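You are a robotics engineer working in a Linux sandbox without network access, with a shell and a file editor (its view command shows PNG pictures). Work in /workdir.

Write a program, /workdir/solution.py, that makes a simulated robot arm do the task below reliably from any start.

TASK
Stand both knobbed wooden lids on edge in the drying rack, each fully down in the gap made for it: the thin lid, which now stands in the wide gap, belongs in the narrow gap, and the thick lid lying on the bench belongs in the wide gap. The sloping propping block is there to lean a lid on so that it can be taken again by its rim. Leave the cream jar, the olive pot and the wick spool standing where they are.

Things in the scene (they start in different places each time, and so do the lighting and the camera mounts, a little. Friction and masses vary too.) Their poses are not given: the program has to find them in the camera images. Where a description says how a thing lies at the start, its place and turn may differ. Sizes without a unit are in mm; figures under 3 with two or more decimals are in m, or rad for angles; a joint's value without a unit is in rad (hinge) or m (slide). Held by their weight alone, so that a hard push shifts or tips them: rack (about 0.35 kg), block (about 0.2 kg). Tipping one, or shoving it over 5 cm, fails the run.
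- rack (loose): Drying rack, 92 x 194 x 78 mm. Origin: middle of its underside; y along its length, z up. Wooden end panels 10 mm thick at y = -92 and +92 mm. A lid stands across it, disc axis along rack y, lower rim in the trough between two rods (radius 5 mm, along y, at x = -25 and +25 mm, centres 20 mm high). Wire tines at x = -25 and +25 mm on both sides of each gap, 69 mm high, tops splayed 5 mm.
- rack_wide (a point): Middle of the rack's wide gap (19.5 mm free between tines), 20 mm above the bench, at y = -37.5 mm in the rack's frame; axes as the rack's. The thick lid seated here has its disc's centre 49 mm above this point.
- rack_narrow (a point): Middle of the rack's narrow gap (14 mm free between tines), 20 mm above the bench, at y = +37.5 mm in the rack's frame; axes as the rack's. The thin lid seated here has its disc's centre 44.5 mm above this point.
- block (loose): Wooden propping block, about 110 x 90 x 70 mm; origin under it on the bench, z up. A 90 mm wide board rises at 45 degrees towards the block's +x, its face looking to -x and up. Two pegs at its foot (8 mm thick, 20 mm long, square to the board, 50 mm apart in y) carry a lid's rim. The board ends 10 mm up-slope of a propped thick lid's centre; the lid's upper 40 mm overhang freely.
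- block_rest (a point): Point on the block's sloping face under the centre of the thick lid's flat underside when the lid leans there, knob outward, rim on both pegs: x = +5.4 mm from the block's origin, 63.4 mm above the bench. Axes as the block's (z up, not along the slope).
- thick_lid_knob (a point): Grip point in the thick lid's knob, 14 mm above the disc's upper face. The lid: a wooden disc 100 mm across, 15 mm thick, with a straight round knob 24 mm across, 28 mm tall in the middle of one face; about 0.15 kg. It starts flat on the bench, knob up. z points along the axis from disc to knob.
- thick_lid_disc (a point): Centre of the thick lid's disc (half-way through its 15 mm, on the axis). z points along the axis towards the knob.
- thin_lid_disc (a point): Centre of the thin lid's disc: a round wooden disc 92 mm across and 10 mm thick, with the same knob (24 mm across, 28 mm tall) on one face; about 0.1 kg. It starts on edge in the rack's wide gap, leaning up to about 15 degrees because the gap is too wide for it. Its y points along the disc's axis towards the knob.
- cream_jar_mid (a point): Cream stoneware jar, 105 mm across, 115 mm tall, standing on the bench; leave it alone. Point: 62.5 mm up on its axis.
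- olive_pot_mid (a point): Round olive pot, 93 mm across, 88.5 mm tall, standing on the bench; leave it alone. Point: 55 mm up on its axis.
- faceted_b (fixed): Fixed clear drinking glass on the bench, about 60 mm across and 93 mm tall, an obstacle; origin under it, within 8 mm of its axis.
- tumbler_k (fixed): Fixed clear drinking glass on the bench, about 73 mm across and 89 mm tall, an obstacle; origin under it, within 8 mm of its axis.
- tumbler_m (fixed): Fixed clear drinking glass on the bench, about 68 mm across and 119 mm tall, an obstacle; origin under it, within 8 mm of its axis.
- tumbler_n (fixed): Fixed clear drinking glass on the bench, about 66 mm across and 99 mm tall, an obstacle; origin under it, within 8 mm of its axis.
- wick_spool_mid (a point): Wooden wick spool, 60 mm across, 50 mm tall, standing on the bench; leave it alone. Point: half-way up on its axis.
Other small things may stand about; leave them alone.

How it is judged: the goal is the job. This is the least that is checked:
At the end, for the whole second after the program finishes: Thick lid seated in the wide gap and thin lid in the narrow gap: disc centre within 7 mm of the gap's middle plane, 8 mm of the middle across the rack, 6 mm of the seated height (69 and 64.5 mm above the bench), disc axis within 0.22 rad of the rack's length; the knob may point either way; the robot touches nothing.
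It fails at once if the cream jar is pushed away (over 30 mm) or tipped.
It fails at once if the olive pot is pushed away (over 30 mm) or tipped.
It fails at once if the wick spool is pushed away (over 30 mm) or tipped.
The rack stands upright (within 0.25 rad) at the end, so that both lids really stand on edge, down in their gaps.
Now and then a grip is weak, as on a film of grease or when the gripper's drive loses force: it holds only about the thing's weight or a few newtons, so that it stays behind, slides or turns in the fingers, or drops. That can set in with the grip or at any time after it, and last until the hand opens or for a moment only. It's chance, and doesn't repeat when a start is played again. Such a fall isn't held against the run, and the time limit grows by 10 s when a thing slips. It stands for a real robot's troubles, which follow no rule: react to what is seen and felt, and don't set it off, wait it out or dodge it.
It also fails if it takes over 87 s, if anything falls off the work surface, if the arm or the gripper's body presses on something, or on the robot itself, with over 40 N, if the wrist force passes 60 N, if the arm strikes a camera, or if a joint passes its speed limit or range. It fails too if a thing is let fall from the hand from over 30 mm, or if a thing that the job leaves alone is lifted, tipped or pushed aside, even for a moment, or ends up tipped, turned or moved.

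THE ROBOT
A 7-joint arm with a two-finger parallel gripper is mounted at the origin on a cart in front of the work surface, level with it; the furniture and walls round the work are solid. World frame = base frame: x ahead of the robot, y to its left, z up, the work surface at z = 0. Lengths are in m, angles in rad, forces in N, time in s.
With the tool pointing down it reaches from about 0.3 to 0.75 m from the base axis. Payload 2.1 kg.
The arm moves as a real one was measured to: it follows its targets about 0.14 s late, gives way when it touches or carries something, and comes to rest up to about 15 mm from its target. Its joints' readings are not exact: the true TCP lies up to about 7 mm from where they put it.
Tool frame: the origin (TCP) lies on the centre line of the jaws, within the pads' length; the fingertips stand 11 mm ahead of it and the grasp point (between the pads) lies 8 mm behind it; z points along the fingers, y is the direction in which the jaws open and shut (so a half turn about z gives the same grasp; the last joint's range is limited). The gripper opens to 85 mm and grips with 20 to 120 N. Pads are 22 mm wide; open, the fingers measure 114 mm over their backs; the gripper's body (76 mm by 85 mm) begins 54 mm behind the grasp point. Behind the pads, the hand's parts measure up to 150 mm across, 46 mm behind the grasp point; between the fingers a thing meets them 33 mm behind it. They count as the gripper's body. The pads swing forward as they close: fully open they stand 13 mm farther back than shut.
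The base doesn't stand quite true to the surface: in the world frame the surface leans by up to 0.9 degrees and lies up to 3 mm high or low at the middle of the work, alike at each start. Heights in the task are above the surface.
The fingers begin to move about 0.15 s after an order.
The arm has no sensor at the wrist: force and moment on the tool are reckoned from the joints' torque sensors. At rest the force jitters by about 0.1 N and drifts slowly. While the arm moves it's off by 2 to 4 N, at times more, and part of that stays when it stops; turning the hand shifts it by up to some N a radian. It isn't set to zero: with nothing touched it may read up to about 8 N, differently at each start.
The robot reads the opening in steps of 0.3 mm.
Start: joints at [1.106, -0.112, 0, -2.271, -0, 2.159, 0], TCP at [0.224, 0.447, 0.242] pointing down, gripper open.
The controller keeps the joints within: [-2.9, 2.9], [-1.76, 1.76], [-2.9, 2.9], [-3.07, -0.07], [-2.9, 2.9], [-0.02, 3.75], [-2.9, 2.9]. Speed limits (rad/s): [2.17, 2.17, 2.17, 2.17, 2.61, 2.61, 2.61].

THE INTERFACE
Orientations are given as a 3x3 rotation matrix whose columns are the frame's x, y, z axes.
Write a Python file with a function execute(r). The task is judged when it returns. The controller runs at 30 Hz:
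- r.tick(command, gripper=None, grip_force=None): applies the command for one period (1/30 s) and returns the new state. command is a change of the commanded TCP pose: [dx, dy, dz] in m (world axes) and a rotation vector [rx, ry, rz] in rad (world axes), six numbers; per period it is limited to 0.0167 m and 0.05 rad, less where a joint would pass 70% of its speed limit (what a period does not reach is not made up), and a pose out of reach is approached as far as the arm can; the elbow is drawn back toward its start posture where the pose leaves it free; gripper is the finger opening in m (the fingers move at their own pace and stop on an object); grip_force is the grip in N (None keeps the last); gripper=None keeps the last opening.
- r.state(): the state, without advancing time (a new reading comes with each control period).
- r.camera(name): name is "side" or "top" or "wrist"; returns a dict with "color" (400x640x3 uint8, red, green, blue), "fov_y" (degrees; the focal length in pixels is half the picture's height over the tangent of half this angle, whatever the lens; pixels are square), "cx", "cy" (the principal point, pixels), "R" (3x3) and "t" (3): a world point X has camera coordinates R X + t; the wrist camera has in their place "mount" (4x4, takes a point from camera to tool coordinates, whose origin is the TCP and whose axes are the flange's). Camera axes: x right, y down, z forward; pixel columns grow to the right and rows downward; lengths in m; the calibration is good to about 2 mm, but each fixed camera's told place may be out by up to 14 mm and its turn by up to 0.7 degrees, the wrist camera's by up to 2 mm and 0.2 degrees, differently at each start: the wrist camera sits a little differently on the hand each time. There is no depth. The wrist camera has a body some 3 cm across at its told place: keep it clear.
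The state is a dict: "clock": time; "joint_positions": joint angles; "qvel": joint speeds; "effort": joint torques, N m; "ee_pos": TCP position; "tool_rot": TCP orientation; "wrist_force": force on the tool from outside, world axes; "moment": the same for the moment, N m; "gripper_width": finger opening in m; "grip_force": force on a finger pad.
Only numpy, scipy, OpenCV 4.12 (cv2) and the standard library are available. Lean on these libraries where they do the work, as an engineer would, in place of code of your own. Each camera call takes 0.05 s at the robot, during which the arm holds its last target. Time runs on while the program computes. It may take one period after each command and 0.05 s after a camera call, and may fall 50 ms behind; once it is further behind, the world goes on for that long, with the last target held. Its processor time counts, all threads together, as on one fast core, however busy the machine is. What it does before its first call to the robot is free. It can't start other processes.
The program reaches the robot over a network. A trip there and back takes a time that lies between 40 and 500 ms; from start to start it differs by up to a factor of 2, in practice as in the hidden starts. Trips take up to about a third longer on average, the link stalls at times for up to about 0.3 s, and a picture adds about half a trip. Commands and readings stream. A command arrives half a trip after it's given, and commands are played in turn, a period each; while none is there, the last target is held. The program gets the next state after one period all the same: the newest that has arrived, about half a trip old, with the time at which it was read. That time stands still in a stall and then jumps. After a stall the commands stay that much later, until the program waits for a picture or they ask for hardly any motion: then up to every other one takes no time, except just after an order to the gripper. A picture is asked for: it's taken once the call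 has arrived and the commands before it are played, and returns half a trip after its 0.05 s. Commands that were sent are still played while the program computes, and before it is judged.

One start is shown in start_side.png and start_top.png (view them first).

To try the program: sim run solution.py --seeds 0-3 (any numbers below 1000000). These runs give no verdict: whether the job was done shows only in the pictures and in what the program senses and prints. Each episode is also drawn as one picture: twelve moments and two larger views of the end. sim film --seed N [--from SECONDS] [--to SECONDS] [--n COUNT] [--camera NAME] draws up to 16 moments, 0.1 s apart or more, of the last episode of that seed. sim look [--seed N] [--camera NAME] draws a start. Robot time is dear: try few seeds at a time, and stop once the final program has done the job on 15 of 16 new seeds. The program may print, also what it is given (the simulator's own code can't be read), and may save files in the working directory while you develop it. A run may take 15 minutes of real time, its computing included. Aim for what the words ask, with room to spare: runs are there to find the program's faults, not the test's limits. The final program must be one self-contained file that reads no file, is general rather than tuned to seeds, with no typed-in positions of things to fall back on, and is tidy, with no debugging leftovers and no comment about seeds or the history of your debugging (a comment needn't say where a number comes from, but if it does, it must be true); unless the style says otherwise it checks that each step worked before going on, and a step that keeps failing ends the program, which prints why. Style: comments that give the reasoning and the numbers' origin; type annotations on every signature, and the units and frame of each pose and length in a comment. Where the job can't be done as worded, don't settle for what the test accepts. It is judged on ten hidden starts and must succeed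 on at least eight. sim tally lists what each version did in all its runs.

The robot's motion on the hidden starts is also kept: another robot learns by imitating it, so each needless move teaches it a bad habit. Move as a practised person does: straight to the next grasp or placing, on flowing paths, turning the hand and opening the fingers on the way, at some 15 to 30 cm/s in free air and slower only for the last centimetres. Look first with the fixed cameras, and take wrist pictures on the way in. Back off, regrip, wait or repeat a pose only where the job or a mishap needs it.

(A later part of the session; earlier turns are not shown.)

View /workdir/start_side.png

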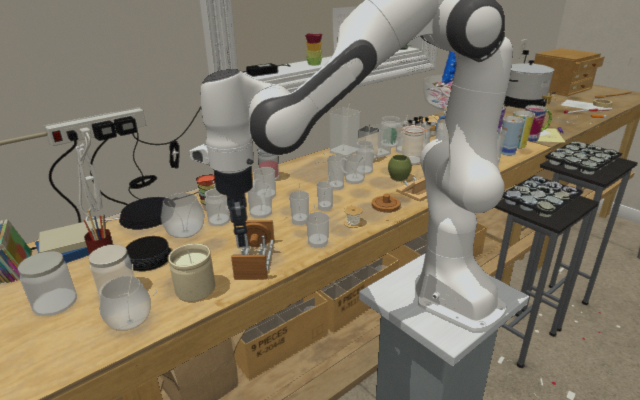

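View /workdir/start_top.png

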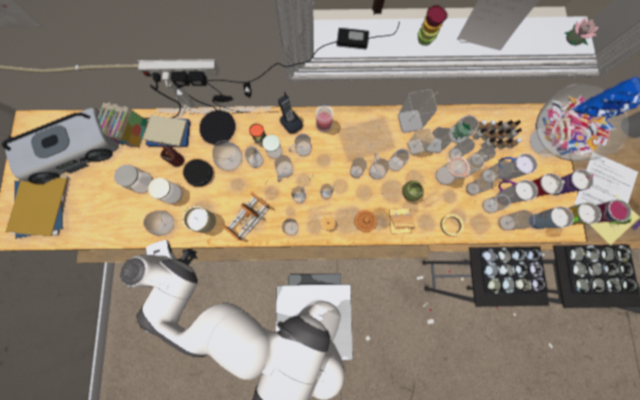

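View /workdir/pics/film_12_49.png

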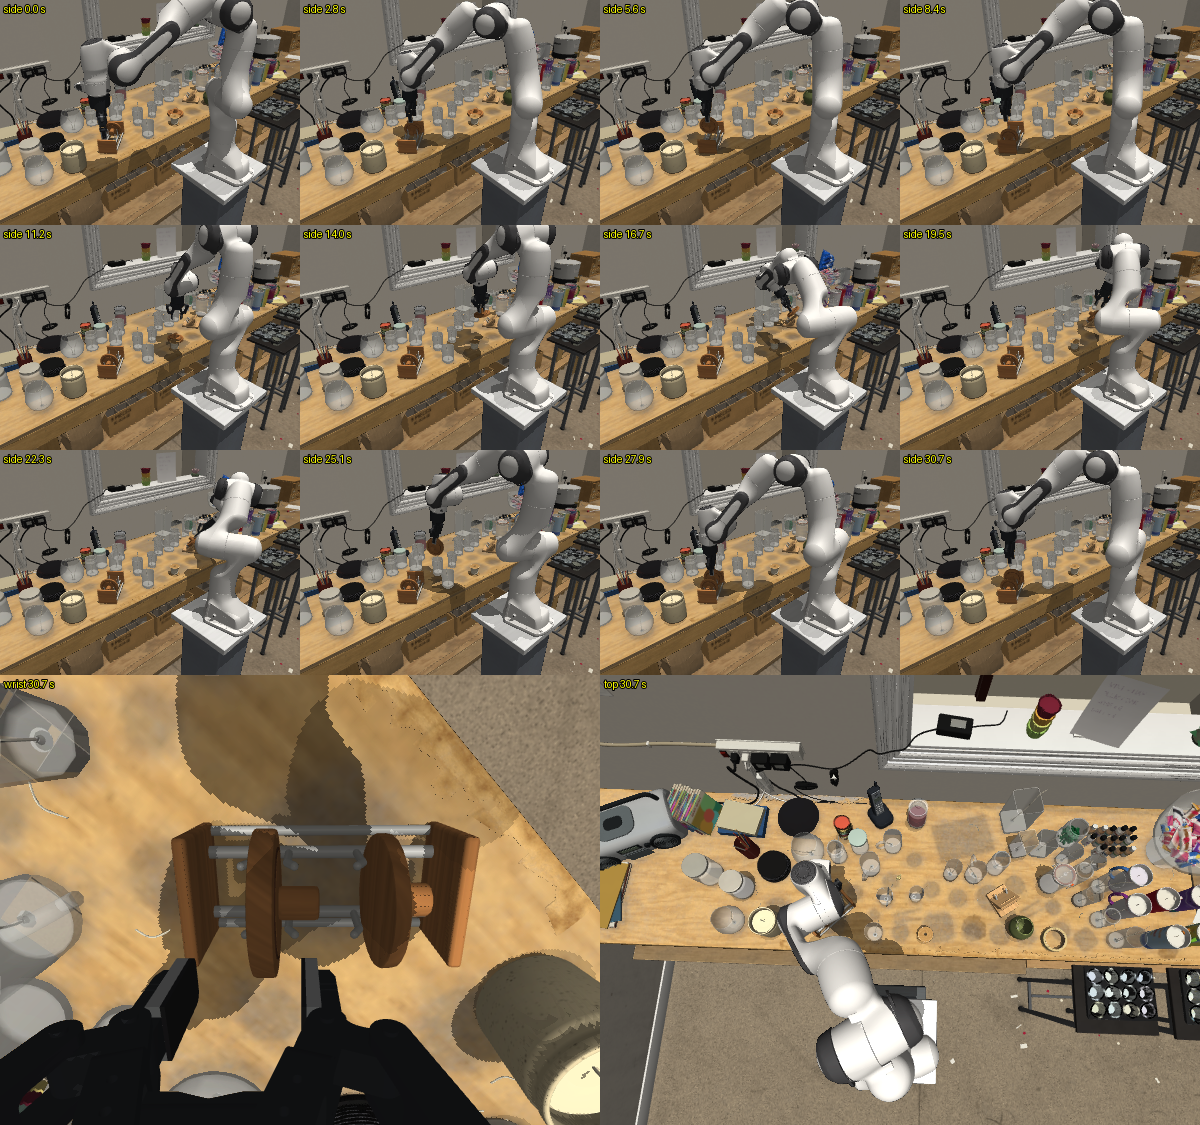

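View /workdir/pics/film_11_6.png

View /workdir/pics/film_11_7.png

View /workdir/pics/film_11_8.png

```bash
cd /workdir && sed -n 190,215p dev/p5_job.py; sim --help; sim film --seed 49 --from 19 --to 24 --n 12 --camera top
```

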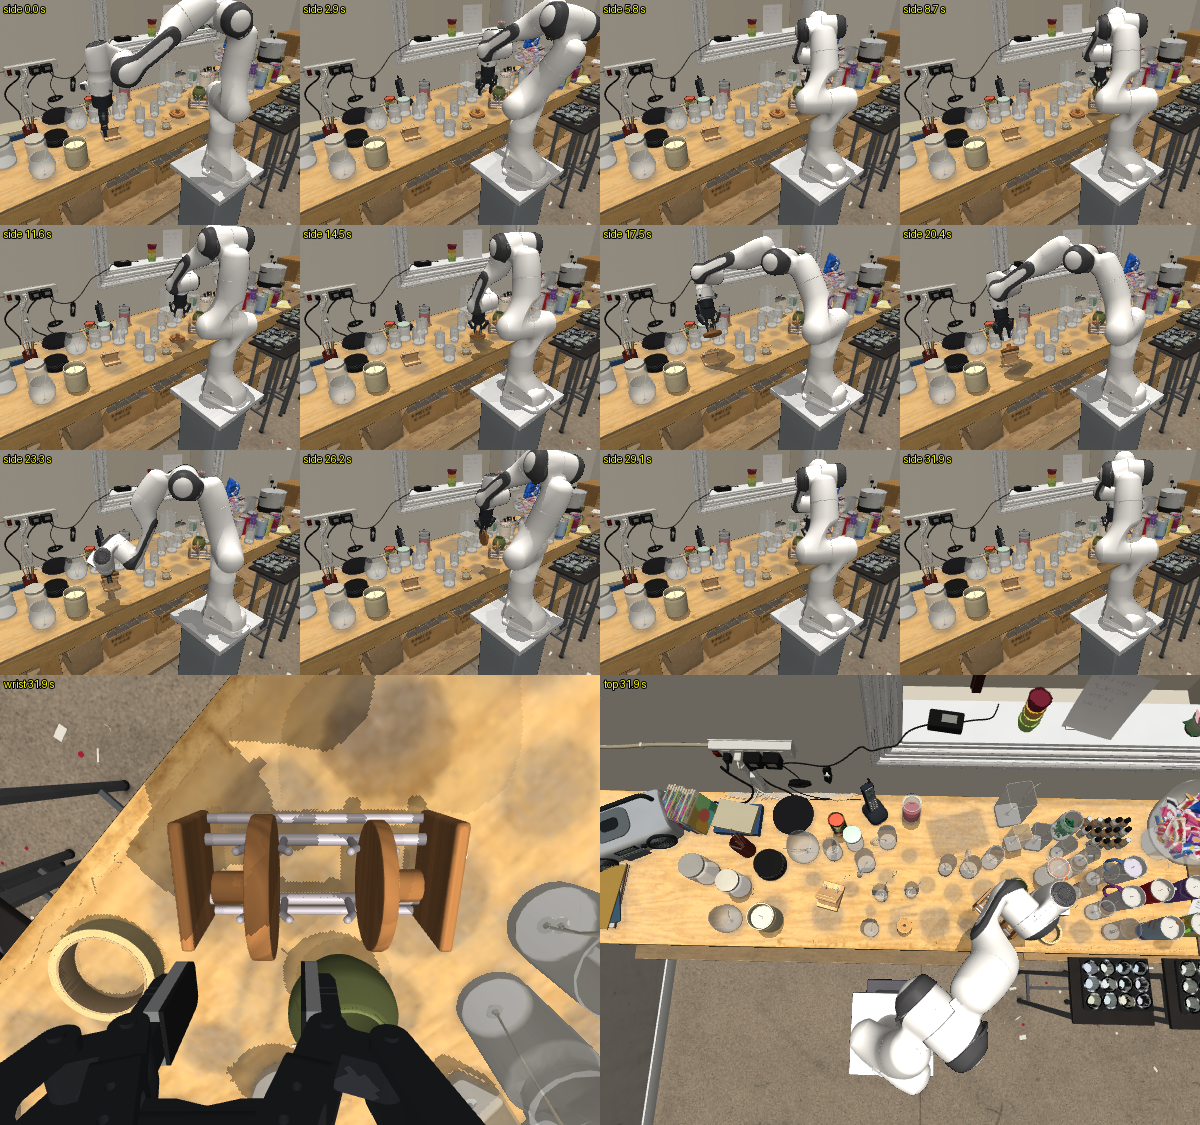

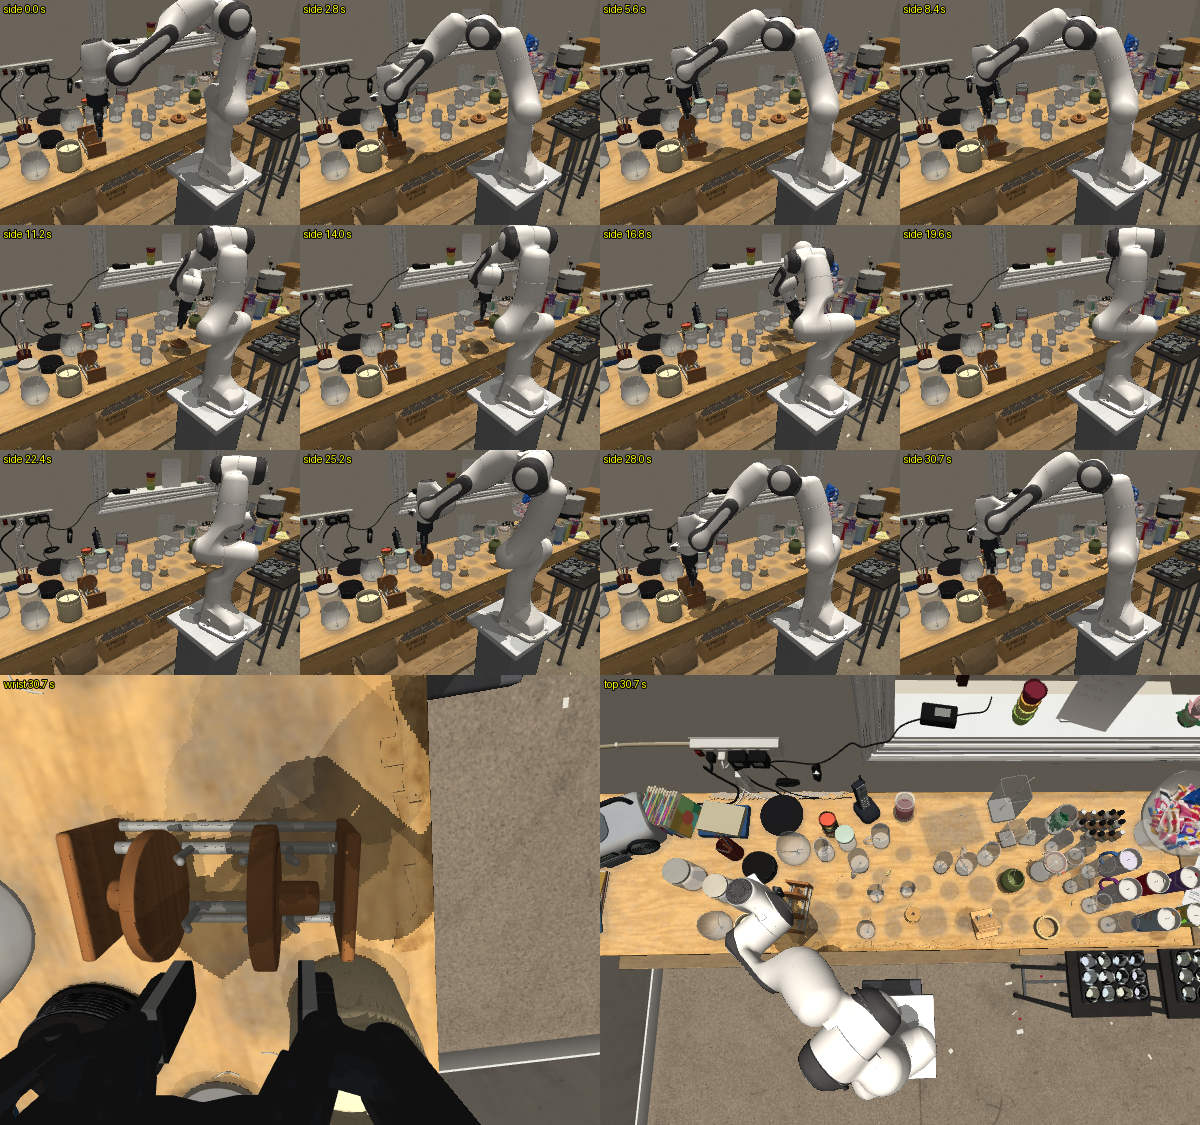

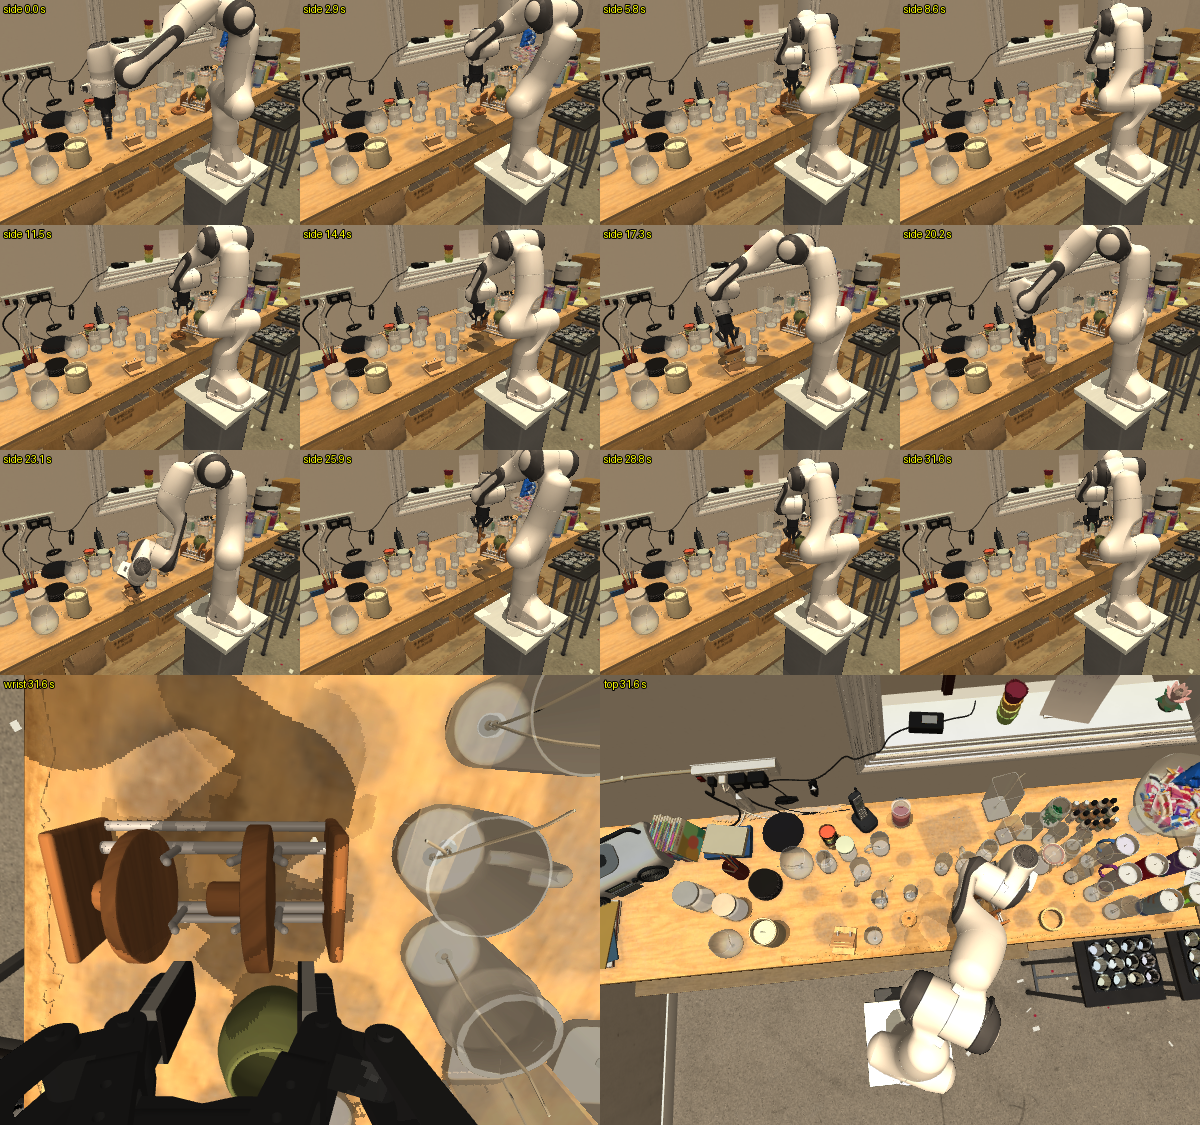

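```text
            fit = unmoved
        lid.pose = fit.pose if fit.good else tool @ held
        held = in_hand(lid.pose, tool, -UP if by_rim else (0, 1, 0))
        if by_rim and fit.good:  # The pads centre the disc, so what remains is the camera's error.
            self.arm.camera_error += held[1, 3]
        return held

    # Choosing and travelling.

    def best_route(self, routes: Sequence[Sequence[Array]], fines: Vector | float = 0.0) -> int:
        """Index of the list of tool poses that is easiest on the arm and clearest of obstacles."""
        routes = np.array(routes)
        points = (routes[..., None, :3, :3] @ HAND_POINTS[..., None])[..., 0] + routes[..., None, :3, 3]
        heights = points[..., 2]
        # Each obstacle as the level distance of the points from it, and its height with a margin.
        obstacles = [(self.map.clearance(points), CLEAR_HEIGHT)]
        strikes = heights < 0.015
        for pose, half_size, top, load in ((self.rack, (0.046, 0.097), 0.078, 0.045),
                                           (self.block, (0.055, 0.045), 0.065, 0.010)):
            outside = (np.abs(carry_points(np.linalg.inv(pose), points)[..., :2]) - half_size).max(-1)
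            obstacles.append((outside, top + load))
            strikes |= (outside < 0) & (heights < top)
        # Coming within 25 mm of one counts the more, the farther below its top the hand is.
        # The spool has the bench's colour and isn't on the map, so it may be anywhere.
        depths = [np.clip(1 - away / 0.025, 0, 1) * (top - heights) for away, top in obstacles]
        intrusion = np.max([*depths, 0.5 * (0.06 - heights)], 0).clip(0).max(2).sum(1)
usage: sim [-h] {run,look,film,tally} ...

positional arguments:
  {run,look,film,tally}

options:
  -h, --help            show this help message and exit
picture: /workdir/pics/part_2_49.png
```

View /workdir/pics/part_2_49.png

```bash
cd /workdir && ls -la dev/logs; cat dev/show.py dev/common.py; ls /tmp/bash_jobs.$UID | tail -3; grep -l "49" /tmp/bash_jobs.$UID/*/stdout | xargs grep -l "Both lids are seated" | xargs ls -t | head -4
```

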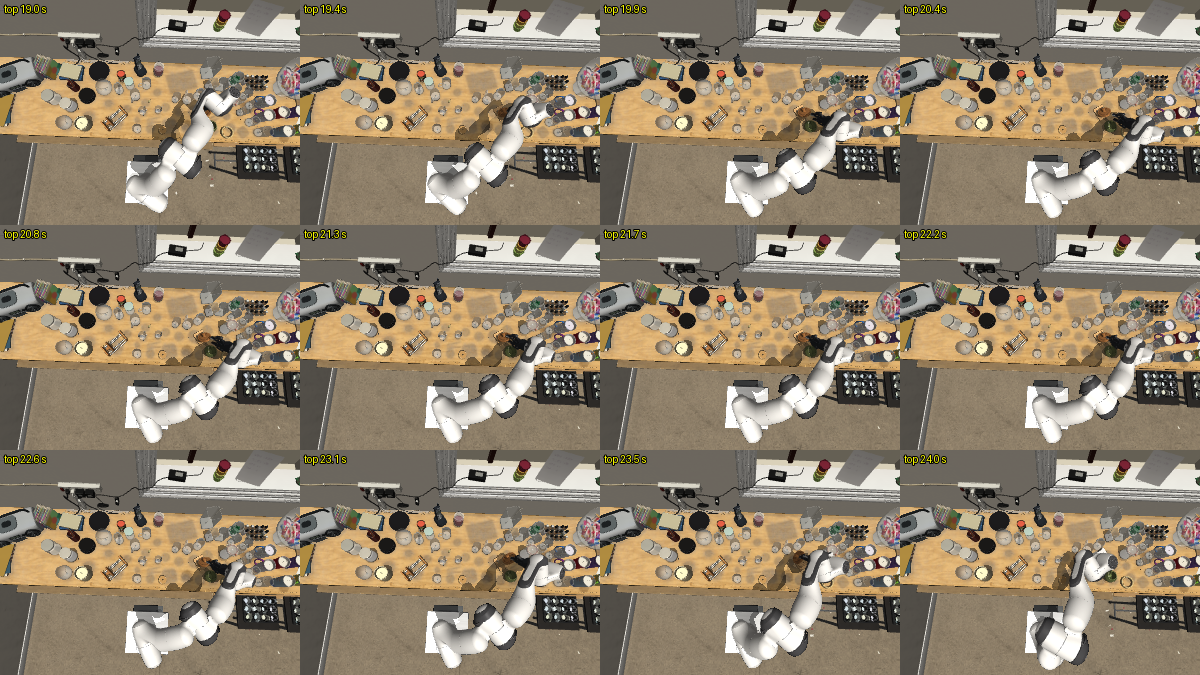

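```text
total 30292
drwxr-xr-x 2 agent agent    4096 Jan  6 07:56 .
drwxr-xr-x 4 agent agent    4096 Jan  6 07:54 ..
-rw-r--r-- 1 agent agent 7739329 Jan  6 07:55 22135839.pkl
-rw-r--r-- 1 agent agent 7770981 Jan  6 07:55 22139030.pkl
-rw-r--r-- 1 agent agent 7753178 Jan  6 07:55 22142292.pkl
-rw-r--r-- 1 agent agent 7737351 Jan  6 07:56 22212847.pkl
from common import *
SH={len(s.points):s for s in (rack_shape([thin,thick]),block_shape(),thin.shape,thick.shape)}
L=pickle.load(open(glob.glob(f'dev/logs/*{sys.argv[1]}.pkl')[0],'rb'));ims=[]
idx=[int(a) for a in sys.argv[2:]] or range(1,len(L['pics']))
for i in idx:
    n,c,s,a,k=L['pics'][i];v=wview(c,s);F={f[1]:f for f in L['fits'] if f[0]==i}
    for f in F.values(): v.camera=f[5];v.eye=f[5][:3,3]
    im=draw(v,[(SH[n],f[2]) for n,f in F.items() if n in SH],1 if len(idx)>6 else 1.5);cv2.putText(im,f"{i} t={s['clock']:.1f}",(5,20),0,.7,(255,255,255),2);ims.append(im)
cv2.imwrite('dev/a.png',tile(ims,3 if len(idx)>6 else 2))
import sys,pickle,glob,time,cv2,numpy as np
sys.path.insert(0,'/workdir');np.set_printoptions(precision=4,suppress=True,linewidth=200)
import solution as S
from solution import *
def tool(s):
    T=np.eye(4);T[:3,:3]=s['tool_rot'];T[:3,3]=s['ee_pos'];return T
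def wview(c,s): return View(c,tool(s)@c['mount'],[(hand_shape(s['gripper_width']),tool(s))])
def draw(v,items,k=2,cols=((0,255,0),(255,0,255),(255,255,0),(0,255,255))):
    im=cv2.resize(v.colour.astype('u1')[...,::-1],None,fx=k,fy=k,interpolation=cv2.INTER_CUBIC)
    for i,(sh,T) in enumerate(items):
        p,n,t=v.edges(sh,T,[x for j,x in enumerate(items) if j!=i])
        for u in v.project(carry_points(T,p)): cv2.circle(im,tuple(np.rint(((u+.5)*k-.5)*16).astype(int).tolist()),int(7*k**.7),cols[i%4],-1,cv2.LINE_AA,4)
    return im
def tile(ims,n):
    ims=list(ims)+[ims[0]*0]*(-len(ims)%n);return np.vstack([np.hstack(ims[i:i+n]) for i in range(0,len(ims),n)])
thin=Lid('thin',.046,.01,.0375,.014,.0645);thick=Lid('thick',.05,.015,-.0375,.0195,.069)
4cbd37048610
pics
solution.py
dev
start_side.png
```

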